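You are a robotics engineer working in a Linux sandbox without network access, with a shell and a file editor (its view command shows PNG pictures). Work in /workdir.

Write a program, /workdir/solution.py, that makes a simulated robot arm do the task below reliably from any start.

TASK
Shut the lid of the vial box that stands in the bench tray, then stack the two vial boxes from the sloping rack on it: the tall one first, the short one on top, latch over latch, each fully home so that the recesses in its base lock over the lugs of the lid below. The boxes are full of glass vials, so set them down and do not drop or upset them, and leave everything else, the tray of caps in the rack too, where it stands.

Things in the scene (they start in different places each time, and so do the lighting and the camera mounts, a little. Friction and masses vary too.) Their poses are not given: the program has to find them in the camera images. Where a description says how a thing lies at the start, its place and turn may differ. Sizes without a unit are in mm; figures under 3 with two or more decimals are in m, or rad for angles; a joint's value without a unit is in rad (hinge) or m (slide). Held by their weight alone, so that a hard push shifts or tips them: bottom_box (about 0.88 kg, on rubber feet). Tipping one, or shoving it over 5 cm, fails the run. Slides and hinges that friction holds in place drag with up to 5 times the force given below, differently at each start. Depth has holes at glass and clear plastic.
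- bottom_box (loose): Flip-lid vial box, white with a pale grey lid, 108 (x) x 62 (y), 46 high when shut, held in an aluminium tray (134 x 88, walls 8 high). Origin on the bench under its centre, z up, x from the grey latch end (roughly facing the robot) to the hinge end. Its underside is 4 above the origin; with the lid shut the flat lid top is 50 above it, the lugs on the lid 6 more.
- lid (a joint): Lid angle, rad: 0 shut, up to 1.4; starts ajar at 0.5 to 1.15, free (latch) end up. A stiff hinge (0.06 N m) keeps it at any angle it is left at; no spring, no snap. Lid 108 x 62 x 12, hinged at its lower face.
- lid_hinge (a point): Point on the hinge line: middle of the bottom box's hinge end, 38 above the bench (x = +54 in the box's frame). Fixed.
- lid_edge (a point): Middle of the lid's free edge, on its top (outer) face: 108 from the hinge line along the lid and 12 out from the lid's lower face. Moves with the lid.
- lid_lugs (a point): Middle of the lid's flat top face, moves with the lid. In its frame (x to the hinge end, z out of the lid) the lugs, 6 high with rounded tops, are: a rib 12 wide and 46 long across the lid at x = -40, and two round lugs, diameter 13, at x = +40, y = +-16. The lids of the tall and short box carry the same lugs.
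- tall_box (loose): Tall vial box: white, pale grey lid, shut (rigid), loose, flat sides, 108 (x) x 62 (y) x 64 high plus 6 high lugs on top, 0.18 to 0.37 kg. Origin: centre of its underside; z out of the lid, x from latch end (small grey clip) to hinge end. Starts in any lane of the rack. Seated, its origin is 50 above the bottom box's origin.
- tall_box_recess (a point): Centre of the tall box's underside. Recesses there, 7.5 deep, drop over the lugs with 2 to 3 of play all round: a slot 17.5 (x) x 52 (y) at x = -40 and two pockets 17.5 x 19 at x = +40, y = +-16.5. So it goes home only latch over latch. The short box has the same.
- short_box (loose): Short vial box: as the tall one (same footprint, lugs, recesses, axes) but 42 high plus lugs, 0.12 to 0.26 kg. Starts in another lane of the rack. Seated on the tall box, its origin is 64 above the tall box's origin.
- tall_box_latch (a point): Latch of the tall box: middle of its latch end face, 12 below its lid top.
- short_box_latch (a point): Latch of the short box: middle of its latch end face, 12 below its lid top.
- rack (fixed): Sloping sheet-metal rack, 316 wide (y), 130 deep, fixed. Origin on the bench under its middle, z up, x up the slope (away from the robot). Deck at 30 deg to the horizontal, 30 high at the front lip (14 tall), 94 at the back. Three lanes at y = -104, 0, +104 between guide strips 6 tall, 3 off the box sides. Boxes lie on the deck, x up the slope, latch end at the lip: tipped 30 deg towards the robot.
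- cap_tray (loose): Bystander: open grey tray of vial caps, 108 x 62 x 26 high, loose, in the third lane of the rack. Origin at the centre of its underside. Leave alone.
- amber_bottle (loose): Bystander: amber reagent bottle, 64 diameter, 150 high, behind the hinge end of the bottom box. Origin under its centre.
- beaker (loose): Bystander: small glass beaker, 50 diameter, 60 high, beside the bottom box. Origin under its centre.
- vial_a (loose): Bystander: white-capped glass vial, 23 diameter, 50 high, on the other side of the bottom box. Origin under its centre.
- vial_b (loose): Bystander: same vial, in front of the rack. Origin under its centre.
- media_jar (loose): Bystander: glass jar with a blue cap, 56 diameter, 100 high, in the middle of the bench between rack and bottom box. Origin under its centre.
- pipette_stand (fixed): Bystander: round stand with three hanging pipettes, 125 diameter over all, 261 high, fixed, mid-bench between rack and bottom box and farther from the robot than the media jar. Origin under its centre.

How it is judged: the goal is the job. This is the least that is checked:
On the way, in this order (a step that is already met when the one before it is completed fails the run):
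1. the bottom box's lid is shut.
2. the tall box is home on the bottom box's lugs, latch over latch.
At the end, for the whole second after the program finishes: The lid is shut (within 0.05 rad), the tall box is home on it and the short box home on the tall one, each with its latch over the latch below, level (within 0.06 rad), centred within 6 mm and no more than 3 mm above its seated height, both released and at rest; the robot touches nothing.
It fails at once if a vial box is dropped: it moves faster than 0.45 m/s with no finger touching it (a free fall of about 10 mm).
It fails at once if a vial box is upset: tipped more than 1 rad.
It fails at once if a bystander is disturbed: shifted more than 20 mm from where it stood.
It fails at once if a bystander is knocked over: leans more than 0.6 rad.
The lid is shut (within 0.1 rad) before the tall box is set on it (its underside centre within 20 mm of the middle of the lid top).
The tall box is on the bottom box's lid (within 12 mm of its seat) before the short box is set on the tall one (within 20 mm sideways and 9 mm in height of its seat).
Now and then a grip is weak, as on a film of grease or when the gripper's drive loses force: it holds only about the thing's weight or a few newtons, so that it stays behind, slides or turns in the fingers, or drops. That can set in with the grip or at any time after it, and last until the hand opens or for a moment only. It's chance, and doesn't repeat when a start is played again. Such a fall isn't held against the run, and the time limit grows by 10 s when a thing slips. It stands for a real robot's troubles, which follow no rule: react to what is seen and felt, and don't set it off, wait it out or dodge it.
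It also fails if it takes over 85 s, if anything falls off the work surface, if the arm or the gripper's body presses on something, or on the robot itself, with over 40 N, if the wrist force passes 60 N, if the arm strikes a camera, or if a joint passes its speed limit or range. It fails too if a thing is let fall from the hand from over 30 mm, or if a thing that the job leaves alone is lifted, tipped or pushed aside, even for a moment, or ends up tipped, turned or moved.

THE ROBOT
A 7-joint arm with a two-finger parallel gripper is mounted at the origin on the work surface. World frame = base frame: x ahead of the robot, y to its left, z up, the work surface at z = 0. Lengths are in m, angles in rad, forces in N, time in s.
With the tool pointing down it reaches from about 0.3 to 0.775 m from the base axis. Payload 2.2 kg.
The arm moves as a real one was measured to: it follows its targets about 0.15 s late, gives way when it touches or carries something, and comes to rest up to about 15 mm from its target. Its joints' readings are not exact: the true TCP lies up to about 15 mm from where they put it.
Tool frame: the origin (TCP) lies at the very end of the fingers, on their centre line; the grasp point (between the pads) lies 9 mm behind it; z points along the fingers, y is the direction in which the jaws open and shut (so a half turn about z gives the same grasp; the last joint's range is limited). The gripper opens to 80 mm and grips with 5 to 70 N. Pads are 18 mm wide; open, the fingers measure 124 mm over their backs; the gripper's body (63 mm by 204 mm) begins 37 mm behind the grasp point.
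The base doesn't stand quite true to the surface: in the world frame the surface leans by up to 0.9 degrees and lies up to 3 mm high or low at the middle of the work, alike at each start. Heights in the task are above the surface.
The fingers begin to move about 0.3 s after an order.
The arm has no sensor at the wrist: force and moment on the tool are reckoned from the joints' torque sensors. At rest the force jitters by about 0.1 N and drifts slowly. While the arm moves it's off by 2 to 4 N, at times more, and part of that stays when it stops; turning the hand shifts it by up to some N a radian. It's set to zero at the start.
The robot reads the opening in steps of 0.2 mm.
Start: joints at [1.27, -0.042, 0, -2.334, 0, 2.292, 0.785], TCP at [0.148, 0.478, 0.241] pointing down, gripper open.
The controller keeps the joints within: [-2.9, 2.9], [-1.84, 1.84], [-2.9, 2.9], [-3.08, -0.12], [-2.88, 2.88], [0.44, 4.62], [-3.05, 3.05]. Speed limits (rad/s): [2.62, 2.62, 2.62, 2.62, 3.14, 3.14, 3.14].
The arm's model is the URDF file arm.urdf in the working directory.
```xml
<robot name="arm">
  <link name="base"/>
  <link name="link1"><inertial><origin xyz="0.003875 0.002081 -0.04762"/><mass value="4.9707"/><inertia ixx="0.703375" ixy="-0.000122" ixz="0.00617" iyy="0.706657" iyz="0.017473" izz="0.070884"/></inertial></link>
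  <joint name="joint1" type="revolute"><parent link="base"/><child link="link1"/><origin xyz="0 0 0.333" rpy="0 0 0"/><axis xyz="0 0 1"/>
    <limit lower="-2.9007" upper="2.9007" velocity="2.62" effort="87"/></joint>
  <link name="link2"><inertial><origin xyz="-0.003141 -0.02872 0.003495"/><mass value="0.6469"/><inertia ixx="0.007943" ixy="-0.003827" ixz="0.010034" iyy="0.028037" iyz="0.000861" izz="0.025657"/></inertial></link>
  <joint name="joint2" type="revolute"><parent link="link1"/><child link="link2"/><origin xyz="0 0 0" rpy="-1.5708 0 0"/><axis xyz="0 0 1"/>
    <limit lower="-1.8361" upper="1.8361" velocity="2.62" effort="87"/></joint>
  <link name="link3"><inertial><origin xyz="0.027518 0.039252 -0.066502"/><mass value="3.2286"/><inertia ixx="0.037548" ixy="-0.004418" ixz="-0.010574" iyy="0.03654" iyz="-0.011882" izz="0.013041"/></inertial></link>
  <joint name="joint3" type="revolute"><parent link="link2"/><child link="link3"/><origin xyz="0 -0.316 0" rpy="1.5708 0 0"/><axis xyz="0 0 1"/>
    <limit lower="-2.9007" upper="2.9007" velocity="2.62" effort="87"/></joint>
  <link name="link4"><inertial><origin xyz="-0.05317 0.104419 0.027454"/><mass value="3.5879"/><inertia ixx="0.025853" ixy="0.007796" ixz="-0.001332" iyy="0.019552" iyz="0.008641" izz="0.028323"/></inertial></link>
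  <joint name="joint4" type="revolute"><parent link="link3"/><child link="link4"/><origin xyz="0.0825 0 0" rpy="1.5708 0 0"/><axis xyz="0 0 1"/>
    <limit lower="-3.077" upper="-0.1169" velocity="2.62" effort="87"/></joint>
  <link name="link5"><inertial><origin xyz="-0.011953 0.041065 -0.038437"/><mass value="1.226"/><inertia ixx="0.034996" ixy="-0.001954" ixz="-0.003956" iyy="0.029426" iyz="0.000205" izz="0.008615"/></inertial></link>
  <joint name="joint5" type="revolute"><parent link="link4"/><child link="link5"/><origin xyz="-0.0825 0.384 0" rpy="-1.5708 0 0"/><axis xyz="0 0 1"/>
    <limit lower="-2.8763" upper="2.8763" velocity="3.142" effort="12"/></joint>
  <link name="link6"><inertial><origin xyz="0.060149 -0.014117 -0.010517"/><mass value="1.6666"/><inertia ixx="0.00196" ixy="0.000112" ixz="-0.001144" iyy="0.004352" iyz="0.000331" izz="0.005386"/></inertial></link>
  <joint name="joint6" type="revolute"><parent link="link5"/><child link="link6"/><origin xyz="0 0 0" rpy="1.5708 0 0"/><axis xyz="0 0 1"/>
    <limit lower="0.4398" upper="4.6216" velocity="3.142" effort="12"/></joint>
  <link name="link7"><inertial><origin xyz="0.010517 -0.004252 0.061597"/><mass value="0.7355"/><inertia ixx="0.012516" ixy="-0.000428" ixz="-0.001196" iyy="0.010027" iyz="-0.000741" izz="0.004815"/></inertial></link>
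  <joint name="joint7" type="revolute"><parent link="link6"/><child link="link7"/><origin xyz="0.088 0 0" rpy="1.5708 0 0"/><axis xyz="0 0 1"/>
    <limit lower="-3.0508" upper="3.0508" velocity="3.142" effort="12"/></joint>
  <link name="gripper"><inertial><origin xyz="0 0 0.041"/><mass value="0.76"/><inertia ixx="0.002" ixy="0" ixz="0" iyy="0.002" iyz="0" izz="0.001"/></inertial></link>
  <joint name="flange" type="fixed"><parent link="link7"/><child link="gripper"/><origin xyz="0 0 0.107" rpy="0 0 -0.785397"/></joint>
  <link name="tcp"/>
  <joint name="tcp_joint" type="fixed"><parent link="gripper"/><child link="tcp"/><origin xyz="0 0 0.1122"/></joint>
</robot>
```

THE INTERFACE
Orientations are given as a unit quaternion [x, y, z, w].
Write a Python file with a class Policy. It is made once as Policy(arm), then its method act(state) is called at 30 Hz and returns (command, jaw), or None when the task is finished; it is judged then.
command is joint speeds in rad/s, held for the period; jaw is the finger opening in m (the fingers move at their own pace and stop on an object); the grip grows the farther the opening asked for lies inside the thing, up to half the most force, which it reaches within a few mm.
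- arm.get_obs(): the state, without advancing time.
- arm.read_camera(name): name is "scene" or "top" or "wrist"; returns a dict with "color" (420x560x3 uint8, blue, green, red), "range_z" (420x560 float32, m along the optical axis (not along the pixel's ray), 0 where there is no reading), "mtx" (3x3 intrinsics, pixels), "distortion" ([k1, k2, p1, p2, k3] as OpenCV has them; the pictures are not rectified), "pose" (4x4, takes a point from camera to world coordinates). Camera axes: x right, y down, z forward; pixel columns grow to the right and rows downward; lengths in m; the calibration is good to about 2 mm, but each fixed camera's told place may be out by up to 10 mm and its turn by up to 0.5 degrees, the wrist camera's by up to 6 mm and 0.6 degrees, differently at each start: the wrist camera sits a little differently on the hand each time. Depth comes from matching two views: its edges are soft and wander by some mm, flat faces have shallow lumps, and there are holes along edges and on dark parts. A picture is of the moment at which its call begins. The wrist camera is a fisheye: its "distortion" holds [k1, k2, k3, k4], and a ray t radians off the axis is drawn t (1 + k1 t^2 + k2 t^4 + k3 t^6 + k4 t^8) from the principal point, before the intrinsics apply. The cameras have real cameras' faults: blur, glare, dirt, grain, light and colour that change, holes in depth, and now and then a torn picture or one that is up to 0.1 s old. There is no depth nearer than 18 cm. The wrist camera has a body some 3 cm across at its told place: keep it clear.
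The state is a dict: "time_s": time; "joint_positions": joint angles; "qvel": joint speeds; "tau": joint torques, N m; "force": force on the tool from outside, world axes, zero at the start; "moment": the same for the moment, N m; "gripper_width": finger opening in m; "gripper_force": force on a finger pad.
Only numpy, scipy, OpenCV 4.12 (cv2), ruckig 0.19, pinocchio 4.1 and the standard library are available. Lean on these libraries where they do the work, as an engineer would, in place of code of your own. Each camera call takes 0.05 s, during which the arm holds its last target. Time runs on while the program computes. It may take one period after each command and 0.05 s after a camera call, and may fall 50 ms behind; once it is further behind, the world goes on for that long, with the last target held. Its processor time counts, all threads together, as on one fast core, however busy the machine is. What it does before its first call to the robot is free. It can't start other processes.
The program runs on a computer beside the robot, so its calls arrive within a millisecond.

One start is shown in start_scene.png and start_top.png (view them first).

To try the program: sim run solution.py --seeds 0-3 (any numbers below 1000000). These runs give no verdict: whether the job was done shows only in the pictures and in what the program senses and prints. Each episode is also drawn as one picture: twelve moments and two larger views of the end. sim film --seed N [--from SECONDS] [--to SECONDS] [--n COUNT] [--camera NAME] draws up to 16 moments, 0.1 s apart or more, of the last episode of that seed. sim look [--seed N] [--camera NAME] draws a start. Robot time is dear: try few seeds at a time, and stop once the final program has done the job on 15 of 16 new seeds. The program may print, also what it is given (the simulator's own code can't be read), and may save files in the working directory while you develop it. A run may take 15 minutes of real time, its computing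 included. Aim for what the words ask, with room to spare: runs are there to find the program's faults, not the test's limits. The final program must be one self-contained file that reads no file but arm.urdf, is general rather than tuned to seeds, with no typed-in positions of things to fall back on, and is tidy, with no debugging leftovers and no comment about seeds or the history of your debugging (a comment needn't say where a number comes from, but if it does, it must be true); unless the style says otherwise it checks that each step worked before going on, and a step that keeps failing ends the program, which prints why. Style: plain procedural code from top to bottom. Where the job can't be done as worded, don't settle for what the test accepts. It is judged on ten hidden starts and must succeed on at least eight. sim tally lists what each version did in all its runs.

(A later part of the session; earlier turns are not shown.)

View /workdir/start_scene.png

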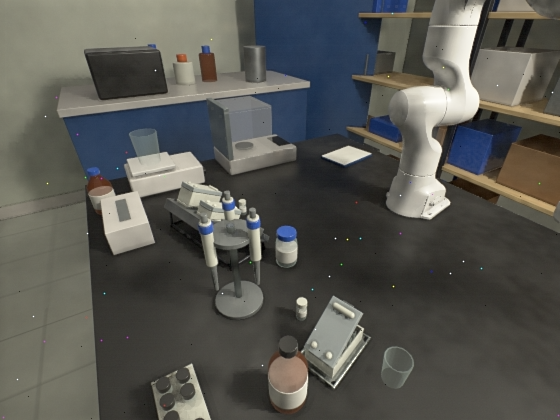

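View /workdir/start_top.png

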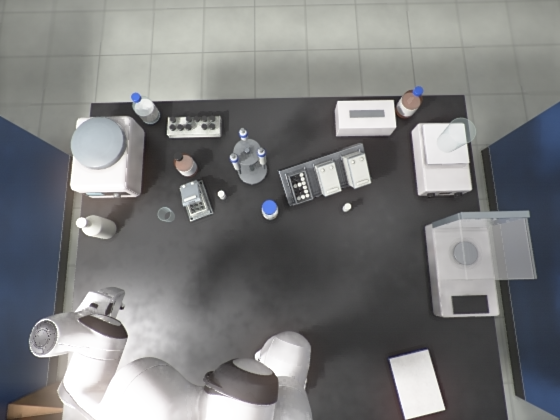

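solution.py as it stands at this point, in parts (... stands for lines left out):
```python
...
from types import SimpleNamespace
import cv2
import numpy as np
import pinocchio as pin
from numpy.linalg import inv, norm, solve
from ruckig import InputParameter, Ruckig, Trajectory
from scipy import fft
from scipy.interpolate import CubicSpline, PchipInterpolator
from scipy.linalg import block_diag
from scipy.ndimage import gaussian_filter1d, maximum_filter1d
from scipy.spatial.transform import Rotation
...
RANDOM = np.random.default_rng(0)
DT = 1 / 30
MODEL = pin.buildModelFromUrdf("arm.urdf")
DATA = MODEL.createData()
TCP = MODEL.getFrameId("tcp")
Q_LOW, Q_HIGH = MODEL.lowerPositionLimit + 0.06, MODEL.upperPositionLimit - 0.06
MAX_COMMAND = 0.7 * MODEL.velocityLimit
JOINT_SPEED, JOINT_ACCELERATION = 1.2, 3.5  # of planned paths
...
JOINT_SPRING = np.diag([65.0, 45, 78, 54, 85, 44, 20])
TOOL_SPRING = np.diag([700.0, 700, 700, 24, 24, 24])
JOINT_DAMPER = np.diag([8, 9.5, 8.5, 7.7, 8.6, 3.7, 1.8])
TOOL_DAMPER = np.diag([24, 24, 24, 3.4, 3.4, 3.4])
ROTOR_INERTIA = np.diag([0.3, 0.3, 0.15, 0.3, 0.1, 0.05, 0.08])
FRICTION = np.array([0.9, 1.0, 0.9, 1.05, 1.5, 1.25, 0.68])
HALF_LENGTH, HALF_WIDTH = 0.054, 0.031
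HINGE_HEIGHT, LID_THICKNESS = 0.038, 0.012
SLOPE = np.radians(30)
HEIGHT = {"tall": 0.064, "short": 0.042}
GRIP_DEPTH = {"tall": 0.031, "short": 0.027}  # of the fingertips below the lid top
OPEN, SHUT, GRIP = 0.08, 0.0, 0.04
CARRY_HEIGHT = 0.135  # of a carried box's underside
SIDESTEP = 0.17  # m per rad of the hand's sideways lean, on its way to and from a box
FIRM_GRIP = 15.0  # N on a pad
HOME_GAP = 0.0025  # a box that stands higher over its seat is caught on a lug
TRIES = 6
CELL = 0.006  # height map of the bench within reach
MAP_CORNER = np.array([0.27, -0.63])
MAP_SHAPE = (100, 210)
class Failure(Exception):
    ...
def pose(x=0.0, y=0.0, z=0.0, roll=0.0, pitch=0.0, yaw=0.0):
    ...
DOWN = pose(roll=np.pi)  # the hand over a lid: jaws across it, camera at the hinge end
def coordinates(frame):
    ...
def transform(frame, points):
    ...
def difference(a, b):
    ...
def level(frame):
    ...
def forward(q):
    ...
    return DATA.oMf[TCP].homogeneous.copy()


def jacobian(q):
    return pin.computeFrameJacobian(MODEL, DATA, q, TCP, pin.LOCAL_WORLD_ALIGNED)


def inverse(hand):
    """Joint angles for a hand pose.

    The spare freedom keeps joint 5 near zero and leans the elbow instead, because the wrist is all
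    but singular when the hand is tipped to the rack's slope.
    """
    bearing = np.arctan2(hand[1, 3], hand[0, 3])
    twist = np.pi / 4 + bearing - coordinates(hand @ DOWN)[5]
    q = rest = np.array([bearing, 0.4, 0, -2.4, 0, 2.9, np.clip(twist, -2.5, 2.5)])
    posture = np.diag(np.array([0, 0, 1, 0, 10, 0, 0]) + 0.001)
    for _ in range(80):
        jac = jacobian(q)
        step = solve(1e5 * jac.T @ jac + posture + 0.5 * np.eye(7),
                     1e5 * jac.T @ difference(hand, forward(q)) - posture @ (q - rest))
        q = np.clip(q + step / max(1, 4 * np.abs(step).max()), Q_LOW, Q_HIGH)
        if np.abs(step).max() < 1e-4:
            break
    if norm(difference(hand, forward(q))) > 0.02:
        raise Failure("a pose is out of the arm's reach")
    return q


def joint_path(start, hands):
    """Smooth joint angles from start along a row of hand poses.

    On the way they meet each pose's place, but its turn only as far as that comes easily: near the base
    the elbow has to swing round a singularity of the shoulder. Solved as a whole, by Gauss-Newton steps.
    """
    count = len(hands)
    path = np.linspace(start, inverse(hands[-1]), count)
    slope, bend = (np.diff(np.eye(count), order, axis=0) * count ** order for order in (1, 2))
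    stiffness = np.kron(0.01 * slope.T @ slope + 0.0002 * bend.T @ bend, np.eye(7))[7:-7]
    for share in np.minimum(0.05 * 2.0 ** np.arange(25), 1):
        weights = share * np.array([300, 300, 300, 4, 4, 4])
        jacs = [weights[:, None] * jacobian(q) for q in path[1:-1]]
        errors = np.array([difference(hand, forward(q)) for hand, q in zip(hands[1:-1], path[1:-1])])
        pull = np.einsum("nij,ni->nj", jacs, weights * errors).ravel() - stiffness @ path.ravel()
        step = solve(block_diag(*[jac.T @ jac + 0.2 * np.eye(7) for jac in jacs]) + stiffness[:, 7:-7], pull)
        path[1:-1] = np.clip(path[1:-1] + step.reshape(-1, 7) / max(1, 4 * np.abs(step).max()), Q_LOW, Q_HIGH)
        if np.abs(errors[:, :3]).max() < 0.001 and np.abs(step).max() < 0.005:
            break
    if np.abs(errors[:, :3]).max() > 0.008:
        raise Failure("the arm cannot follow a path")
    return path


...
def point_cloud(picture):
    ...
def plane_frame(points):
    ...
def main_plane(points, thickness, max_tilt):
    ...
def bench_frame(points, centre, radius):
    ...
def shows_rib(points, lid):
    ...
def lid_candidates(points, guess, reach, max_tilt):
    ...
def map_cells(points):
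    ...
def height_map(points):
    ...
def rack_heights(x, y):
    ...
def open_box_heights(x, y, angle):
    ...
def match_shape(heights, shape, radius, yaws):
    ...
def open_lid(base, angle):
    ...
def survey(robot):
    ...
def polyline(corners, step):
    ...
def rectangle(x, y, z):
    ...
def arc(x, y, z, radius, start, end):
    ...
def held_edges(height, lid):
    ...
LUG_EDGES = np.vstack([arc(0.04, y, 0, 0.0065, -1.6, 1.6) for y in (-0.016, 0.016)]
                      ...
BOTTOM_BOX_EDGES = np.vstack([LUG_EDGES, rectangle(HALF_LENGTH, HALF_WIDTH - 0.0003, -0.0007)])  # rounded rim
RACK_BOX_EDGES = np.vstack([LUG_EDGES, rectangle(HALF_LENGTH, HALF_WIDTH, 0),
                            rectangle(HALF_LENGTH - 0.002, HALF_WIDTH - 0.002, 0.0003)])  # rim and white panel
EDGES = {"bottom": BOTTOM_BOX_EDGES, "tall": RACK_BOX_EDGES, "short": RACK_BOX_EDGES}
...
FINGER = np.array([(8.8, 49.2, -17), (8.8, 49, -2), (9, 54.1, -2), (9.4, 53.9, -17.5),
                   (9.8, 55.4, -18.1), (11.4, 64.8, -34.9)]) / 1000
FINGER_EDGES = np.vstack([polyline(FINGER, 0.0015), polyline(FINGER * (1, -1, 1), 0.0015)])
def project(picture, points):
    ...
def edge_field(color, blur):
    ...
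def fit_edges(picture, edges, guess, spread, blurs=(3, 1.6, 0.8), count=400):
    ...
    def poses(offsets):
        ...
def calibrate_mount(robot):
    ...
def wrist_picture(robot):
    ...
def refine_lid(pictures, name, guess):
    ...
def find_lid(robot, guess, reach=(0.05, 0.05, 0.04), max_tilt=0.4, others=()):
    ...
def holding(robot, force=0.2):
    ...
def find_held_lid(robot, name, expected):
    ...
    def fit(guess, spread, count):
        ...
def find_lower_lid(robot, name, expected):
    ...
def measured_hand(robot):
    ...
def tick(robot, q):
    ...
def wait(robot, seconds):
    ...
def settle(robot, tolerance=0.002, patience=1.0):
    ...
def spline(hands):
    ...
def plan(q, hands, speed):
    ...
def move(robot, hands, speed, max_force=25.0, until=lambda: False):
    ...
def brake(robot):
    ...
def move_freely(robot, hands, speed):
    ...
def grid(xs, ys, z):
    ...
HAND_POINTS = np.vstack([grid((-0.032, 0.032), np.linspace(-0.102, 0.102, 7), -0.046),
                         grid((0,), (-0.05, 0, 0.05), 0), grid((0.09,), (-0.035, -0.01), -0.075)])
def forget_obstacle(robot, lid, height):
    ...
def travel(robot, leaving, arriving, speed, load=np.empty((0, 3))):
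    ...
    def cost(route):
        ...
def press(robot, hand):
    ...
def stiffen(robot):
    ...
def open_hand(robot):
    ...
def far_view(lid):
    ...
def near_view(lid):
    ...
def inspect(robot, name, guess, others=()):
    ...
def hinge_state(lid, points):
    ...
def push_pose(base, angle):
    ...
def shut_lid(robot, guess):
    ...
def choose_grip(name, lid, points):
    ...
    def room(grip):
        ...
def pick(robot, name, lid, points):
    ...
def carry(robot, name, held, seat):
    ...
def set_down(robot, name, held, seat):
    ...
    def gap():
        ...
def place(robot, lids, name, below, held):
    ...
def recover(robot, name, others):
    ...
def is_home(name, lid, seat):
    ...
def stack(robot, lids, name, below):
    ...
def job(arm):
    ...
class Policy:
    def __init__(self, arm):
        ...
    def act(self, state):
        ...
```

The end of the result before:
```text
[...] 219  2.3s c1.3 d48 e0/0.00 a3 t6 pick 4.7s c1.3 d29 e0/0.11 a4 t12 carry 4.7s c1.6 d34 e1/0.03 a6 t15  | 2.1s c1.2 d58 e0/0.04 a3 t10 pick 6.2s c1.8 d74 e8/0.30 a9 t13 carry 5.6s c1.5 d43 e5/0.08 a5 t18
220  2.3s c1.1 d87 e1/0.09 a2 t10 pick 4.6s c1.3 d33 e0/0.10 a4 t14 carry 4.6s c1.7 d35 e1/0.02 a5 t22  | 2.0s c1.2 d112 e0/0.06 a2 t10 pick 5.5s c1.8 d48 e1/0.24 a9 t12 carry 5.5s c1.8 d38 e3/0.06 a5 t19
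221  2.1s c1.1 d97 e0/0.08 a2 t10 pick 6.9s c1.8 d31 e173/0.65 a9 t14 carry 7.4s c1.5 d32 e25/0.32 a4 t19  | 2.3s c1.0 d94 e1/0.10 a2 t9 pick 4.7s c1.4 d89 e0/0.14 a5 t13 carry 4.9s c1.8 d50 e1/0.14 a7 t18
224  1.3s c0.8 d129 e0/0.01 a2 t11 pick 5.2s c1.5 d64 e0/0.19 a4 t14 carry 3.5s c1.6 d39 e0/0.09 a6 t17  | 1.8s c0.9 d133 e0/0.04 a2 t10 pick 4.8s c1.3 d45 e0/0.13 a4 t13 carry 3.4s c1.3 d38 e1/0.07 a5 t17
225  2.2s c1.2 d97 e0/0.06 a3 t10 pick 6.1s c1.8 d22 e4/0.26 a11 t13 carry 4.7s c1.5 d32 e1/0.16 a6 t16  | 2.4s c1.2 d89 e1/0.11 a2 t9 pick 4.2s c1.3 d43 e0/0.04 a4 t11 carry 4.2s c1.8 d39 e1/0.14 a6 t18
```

```bash
cd /workdir && cat > dev/t20.py <<'E'
import sys,pickle; sys.path.insert(0,'/workdir')
import solution as S
from solution import *
np.set_printoptions(precision=2,suppress=True,linewidth=200)
L,O=pickle.load(open('data/lay/s221.pkl','rb')); lid=L['tall']
q=inverse(far_view(lid)); print(q)
for z in (0.024,0.009,-0.01,-0.031): print(z,inverse(lid@pose(z=z)@DOWN))
c,d=spline([forward(q),lid@pose(z=.024)@DOWN]); H=[c(x) for x in np.linspace(0,d[-1],24)]
import inspect
src=inspect.getsource(joint_path).replace("        if np.abs(errors[:, :3]).max() < 0.001","        print('%.2f %.4f %.3f %.3f'%(share,abs(errors[:,:3]).max(),abs(errors[:,3:]).max(),abs(step).max()))\n        if np.abs(errors[:, :3]).max() < 0.001").replace('raise Failure("the arm cannot follow a path")','pass')
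exec(src); print(joint_path(q,H)[::2])
E
python3 dev/t20.py
```

```text
[ 0.47 -0.4   0.   -2.59 -0.    2.2   1.66]
0.024 [ 2.02  0.45 -1.44 -2.8   0.03  3.14  1.81]
0.009 [ 1.88  0.47 -1.32 -2.78  0.03  3.18  1.81]
-0.01 [ 1.72  0.49 -1.18 -2.75  0.03  3.23  1.82]
-0.031 [ 1.57  0.52 -1.04 -2.72  0.03  3.28  1.81]
0.05 0.1028 0.277 0.449
0.10 0.0573 0.290 0.354
0.20 0.0281 0.451 0.229
0.40 0.0109 0.478 0.233
0.80 0.0083 0.429 0.225
1.00 0.0038 0.398 0.092
1.00 0.0022 0.388 0.054
1.00 0.0023 0.382 0.054
1.00 0.0021 0.383 0.051
1.00 0.0025 0.374 0.091
1.00 0.0022 0.381 0.131
1.00 0.0036 0.360 0.211
1.00 0.0072 0.375 0.300
1.00 0.0141 0.326 0.373
1.00 0.0137 0.342 0.218
1.00 0.0052 0.362 0.255
1.00 0.0104 0.373 0.372
1.00 0.0173 0.315 0.350
1.00 0.0151 0.344 0.297
1.00 0.0123 0.339 0.329
1.00 0.0132 0.357 0.316
1.00 0.0142 0.332 0.344
1.00 0.0141 0.352 0.301
1.00 0.0130 0.338 0.338
1.00 0.0137 0.355 0.306
[[ 0.47 -0.4   0.   -2.59 -0.    2.2   1.66]
 [ 0.58 -0.38 -0.1  -2.62 -0.1   2.27  1.73]
 [ 0.68 -0.37 -0.21 -2.65 -0.21  2.33  1.81]
 [ 0.77 -0.36 -0.31 -2.67 -0.32  2.4   1.89]
 [ 0.86 -0.34 -0.4  -2.69 -0.44  2.45  1.99]
 [ 0.93 -0.31 -0.49 -2.7  -0.57  2.5   2.08]
 [ 1.   -0.28 -0.57 -2.71 -0.69  2.55  2.18]
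 [ 1.07 -0.24 -0.66 -2.72 -0.8   2.61  2.26]
 [ 1.14 -0.21 -0.8  -2.74 -0.87  2.73  2.26]
 [ 1.27 -0.15 -1.02 -2.78 -0.85  2.97  2.18]
 [ 1.53 -0.   -1.32 -2.85 -0.65  3.29  2.02]
 [ 1.9   0.27 -1.48 -2.85 -0.23  3.32  1.88]]
```

```bash
cd /workdir && python3 - <<'E'
s=open('solution.py').read()
def rep(a,b):
    global s
    assert s.count(a)==1,a
    s=s.replace(a,b)
rep('''def inverse(hand):
    """Joint angles for a hand pose.

    The spare freedom keeps joint 5 near zero and leans the elbow instead, because the wrist is all
    but singular when the hand is tipped to the rack's slope.
''','''def inverse(hand, near):
    """Joint angles for a hand pose.

    The spare freedom keeps joint 5 near zero and leans the elbow instead, because the wrist is all
    but singular when the hand is tipped to the rack's slope. The shoulder can give that lean in two
    ways; the one closer to the angles in near is taken.
''')
rep('''        raise Failure("a pose is out of the arm's reach")
    return q
''','''        raise Failure("a pose is out of the arm's reach")
    half_turn = np.copysign(np.pi, q[2])
    twin = np.r_[q[0] + half_turn, -q[1], q[2] - half_turn, q[3:]]
    return twin if norm(twin - near) < norm(q - near) and np.abs(twin[:3]).max() < 2.7 else q
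''')
rep("inverse(hands[-1]), count)","inverse(hands[-1], start), count)")
rep('''    for share in np.minimum(0.05 * 2.0 ** np.arange(25), 1):
        weights = share * np.array([300, 300, 300, 4, 4, 4])
''','''    for turn in range(25):
        weights, damping = min(0.05 * 2 ** turn, 1) * np.array([300, 300, 300, 5, 5, 5]), 0.2 * 1.3 ** turn * np.eye(7)
''')
rep("jac.T @ jac + 0.2 * np.eye(7) for jac","jac.T @ jac + damping for jac")
rep("0.0002 * bend.T","0.00015 * bend.T")
open('solution.py','w').write(s)
E
export OMP_NUM_THREADS=1; (python3 dev/t19.py > /tmp/d0.txt & F="(-0.03,0,0)" python3 dev/t19.py > /tmp/d1.txt & F="(0,0.24,0)" python3 dev/t19.py > /tmp/d2.txt & F="(0,-0.24,0)" python3 dev/t19.py > /tmp/d3.txt & wait); grep -E "^(204|210|214|219|220|221|224|225|200|201)|<<|FAIL" /tmp/d0.txt | sed 's/start.*| far\(.*\)| far/\1 |/'; cat > /tmp/sum.py <<'E'
import re,sys,numpy as np
for f in sys.argv[1:]:
    t=open(f).read(); print(f,len(t.splitlines()),'fail',re.findall(r'^(\d+).*FAIL',t,re.M))
    for tag in ('start','far','pick','carry'):
        a=np.array(re.findall(tag+r' ([\d.]+)s c([\d.]+) d(\d+)(?:\(.*?<<)? e(\d+)/([\d.]+) a(\d+) t(\d+)',t),float); print('  ',tag,'max',a.max(0),'min d',a[:,2].min())
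E
python3 /tmp/sum.py /tmp/d?.txt
```

```text
200  2.3s c0.9 d37 e1/0.00 a2 t14 pick 4.3s c1.3 d32 e0/0.00 a4 t11 carry 3.6s c1.2 d31 e1/0.13 a3 t34  | 2.0s c1.0 d71 e0/0.00 a2 t15 pick 4.5s c1.3 d48 e0/0.01 a4 t16 carry 3.2s c1.2 d39 e1/0.10 a3 t29
201  1.9s c1.1 d122 e0/0.00 a2 t11 pick 4.9s c1.4 d31 e0/0.03 a4 t17 carry 3.3s c1.8 d31 e1/0.08 a6 t19  | 1.6s c1.2 d176 e0/0.00 a2 t11 pick 5.0s c1.7 d59 e0/0.07 a4 t19 carry 2.9s c1.4 d44 e1/0.06 a4 t19
204  2.7s c0.9 d71 e1/0.01 a2 t19 pick 4.4s c1.3 d29 e0/0.00 a4 t11 carry 4.1s c1.2 d39 e1/0.14 a3 t46  | 2.2s c1.0 d96 e1/0.00 a2 t10 pick 5.4s c1.4 d41 e0/0.05 a4 t18 carry 3.5s c1.3 d38 e1/0.08 a4 t22
210  2.0s c1.2 d115 e0/0.00 a2 t17 pick 6.0s c1.4 d33 e0/0.16 a3 t31 carry 3.7s c1.8 d31 e1/0.19 a4 t98  | 2.1s c1.2 d103 e0/0.00 a2 t19 pick 4.7s c1.3 d42 e0/0.01 a4 t28 carry 3.2s c1.3 d36 e1/0.08 a4 t31
214  1.5s c0.8 d88 e0/0.00 a2 t11 pick 5.4s c1.4 d33 e0/0.11 a4 t18 carry 2.7s c1.6 d31 e0/0.08 a4 t25  | 1.7s c0.8 d102 e0/0.00 a2 t15 pick 4.8s c1.4 d48 e0/0.08 a4 t22 carry 2.9s c1.3 d41 e1/0.05 a4 t21
217  2.0s c1.0 d55 e0/0.00 a2 t12 pick 4.6s c1.3 d64 e0/0.02 a4 t14 carry 3.4s c1.5 d31 e1/0.09 a5 t30  | 2.5s c0.9 d70 e1/0.01 a2 t11 GRIP x-10 r-0.00 p-0.00 pick 4.3s c1.3 d10(B 3.5)<< e0/0.00 a4 t14 carry 3.9s c1.1 d19 e1/0.13 a4 t84
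218  1.6s c0.8 d41 e0/0.00 a1 t12 pick 4.5s c1.3 d10(B 3.7)<< e0/0.00 a4 t14 carry 3.0s c1.4 d14(B 0.3)<< e1/0.08 a5 t32  | 1.9s c0.8 d76 e0/0.00 a1 t12 pick 4.4s c1.3 d48 e0/0.00 a4 t12 carry 3.1s c1.3 d39 e1/0.08 a3 t26
219  2.3s c1.2 d48 e0/0.01 a3 t21 pick 4.8s c1.3 d29 e0/0.01 a4 t21 carry 3.6s c1.4 d34 e1/0.10 a3 t49  | 2.1s c1.3 d60 e0/0.00 a3 t16 pick 5.7s c1.3 d74 e0/0.07 a3 t26 carry 3.6s c1.5 d44 e1/0.09 a4 t95
220  2.3s c1.1 d89 e1/0.00 a2 t15 pick 4.7s c1.3 d33 e0/0.01 a4 t12 carry 3.5s c1.4 d35 e1/0.10 a3 t38  | 2.0s c1.2 d115 e0/0.00 a2 t13 pick 5.5s c1.3 d48 e0/0.05 a3 t21 carry 3.4s c1.4 d38 e1/0.07 a4 t33
221  2.1s c1.1 d97 e0/0.00 a2 t13 pick 6.2s c1.5 d31 e2/0.36 a4 t42 carry 4.1s c1.4 d31 e2/0.30 a4 t74  | 2.3s c1.1 d104 e1/0.00 a2 t15 pick 4.9s c1.3 d89 e0/0.02 a4 t21 carry 3.6s c1.3 d48 e1/0.10 a3 t29
224  1.3s c0.9 d129 e0/0.00 a2 t10 pick 5.5s c1.4 d64 e0/0.13 a3 t23 carry 2.6s c1.5 d39 e0/0.08 a4 t26  | 1.8s c0.9 d134 e0/0.00 a2 t14 pick 4.9s c1.4 d45 e0/0.09 a4 t22 carry 3.0s c1.3 d38 e1/0.06 a4 t27
225  2.2s c1.2 d97 e0/0.00 a3 t17 pick 5.7s c1.7 d22 e0/0.10 a4 t22 carry 3.8s c1.4 d32 e1/0.13 a4 t32  | 2.5s c1.2 d101 e1/0.00 a2 t12 pick 4.3s c1.3 d43 e0/0.00 a4 t16 carry 3.7s c1.2 d39 e1/0.12 a3 t33
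229  1.9s c1.2 d114 e0/0.00 a2 t14 pick 5.0s c1.4 d10(B 4.2)<< e0/0.02 a4 t17 carry 3.1s c1.7 d27 e1/0.07 a6 t23  | 2.0s c1.2 d87 e0/0.00 a2 t12 pick 4.4s c1.3 d38 e0/0.00 a4 t16 carry 3.1s c1.2 d37 e1/0.08 a3 t27
235  2.1s c0.9 d80 e0/0.00 a2 t15 pick 4.6s c1.3 d31 e0/0.01 a4 t16 carry 3.5s c1.2 d30 e1/0.08 a3 t26  | 2.3s c0.8 d78 e1/0.00 a2 t16 pick 4.5s c1.3 d10(B 3.6)<< e0/0.01 a4 t17 carry 3.6s c1.2 d19 e1/0.10 a3 t26
106  1.8s c0.8 d47 e0/0.00 a1 t15 pick 4.5s c1.2 d34 e0/0.01 a3 t7 carry 3.3s c1.3 d32 e1/0.09 a4 t34  | 1.6s c0.8 d49 e0/0.00 a1 t13 GRIP x0 r0.24 p-0.00 pick 5.3s c1.3 d10(B 5.1)<< e0/0.01 a4 t18 carry 3.0s c1.3 d10(B 0.0)<< e1/0.08 a3 t33
/tmp/d0.txt 41 fail []
   start max [3.30e+00 1.40e+00 1.69e+02 1.00e+00 2.00e-02 2.00e+00 2.60e+01] min d 49.0
   far max [2.70e+00 1.30e+00 1.76e+02 1.00e+00 1.00e-02 4.00e+00 3.10e+01] min d 33.0
   pick max [ 6.2   1.8  95.    2.    0.36  4.   42.  ] min d 10.0
   carry max [ 4.2  1.8 57.   2.   0.3  6.  98. ] min d 10.0
/tmp/d1.txt 41 fail []
   start max [3.30e+00 1.40e+00 1.69e+02 1.00e+00 2.00e-02 2.00e+00 3.00e+01] min d 49.0
   far max [2.70e+00 1.30e+00 1.76e+02 1.00e+00 1.00e-02 4.00e+00 2.60e+01] min d 33.0
   pick max [  6.1    1.8  110.     0.     0.17   4.    33.  ] min d 0.0
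   carry max [ 4.2   1.8  49.    1.    0.22  6.   84.  ] min d 0.0
/tmp/d2.txt 41 fail ['221']
   start max [3.30e+00 1.40e+00 1.69e+02 1.00e+00 2.00e-02 2.00e+00 2.20e+01] min d 49.0
   far max [2.70e+00 1.30e+00 1.76e+02 1.00e+00 1.00e-02 4.00e+00 2.40e+01] min d 33.0
   pick max [  6.9    1.8  116.     0.     0.26   4.    33.  ] min d 0.0
   carry max [  4.3    1.8   57.     2.     0.32   6.   106.  ] min d 0.0
/tmp/d3.txt 10 fail []
   start max [3.30e+00 1.40e+00 1.69e+02 1.00e+00 2.00e-02 2.00e+00 2.20e+01] min d 74.0
   far max [2.70e+00 1.20e+00 1.76e+02 1.00e+00 1.00e-02 3.00e+00 2.10e+01] min d 36.0
   pick max [6.1e+00 1.4e+00 9.0e+01 0.0e+00 4.0e-02 4.0e+00 2.6e+01] min d 16.0
   carry max [ 4.4   1.8  46.    1.    0.18  6.   86.  ] min d 13.0
Traceback (most recent call last):
  File "/workdir/dev/t19.py", line 53, in <module>
    list(move(r,[far_view(seat)],.3)); below=seat
    ~~~~^^^^^^^^^^^^^^^^^^^^^^^^^^^^^
  File "/workdir/solution.py", line 567, in move
    for q in plan(robot.history[-1], hands, speed):
             ~~~~^^^^^^^^^^^^^^^^^^^^^^^^^^^^^^^^^
  File "/workdir/dev/t19.py", line 11, in plan2
    t=time.process_time(); Q=_plan(q,hands,speed); t=time.process_time()-t
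                             ~~~~~^^^^^^^^^^^^^^^
  File "/workdir/solution.py", line 550, in plan
    path = joint_path(q, [curve(distance) for distance in samples])
  File "/workdir/solution.py", line 148, in joint_path
    raise Failure("the arm cannot follow a path")
solution.Failure: the arm cannot follow a path
```

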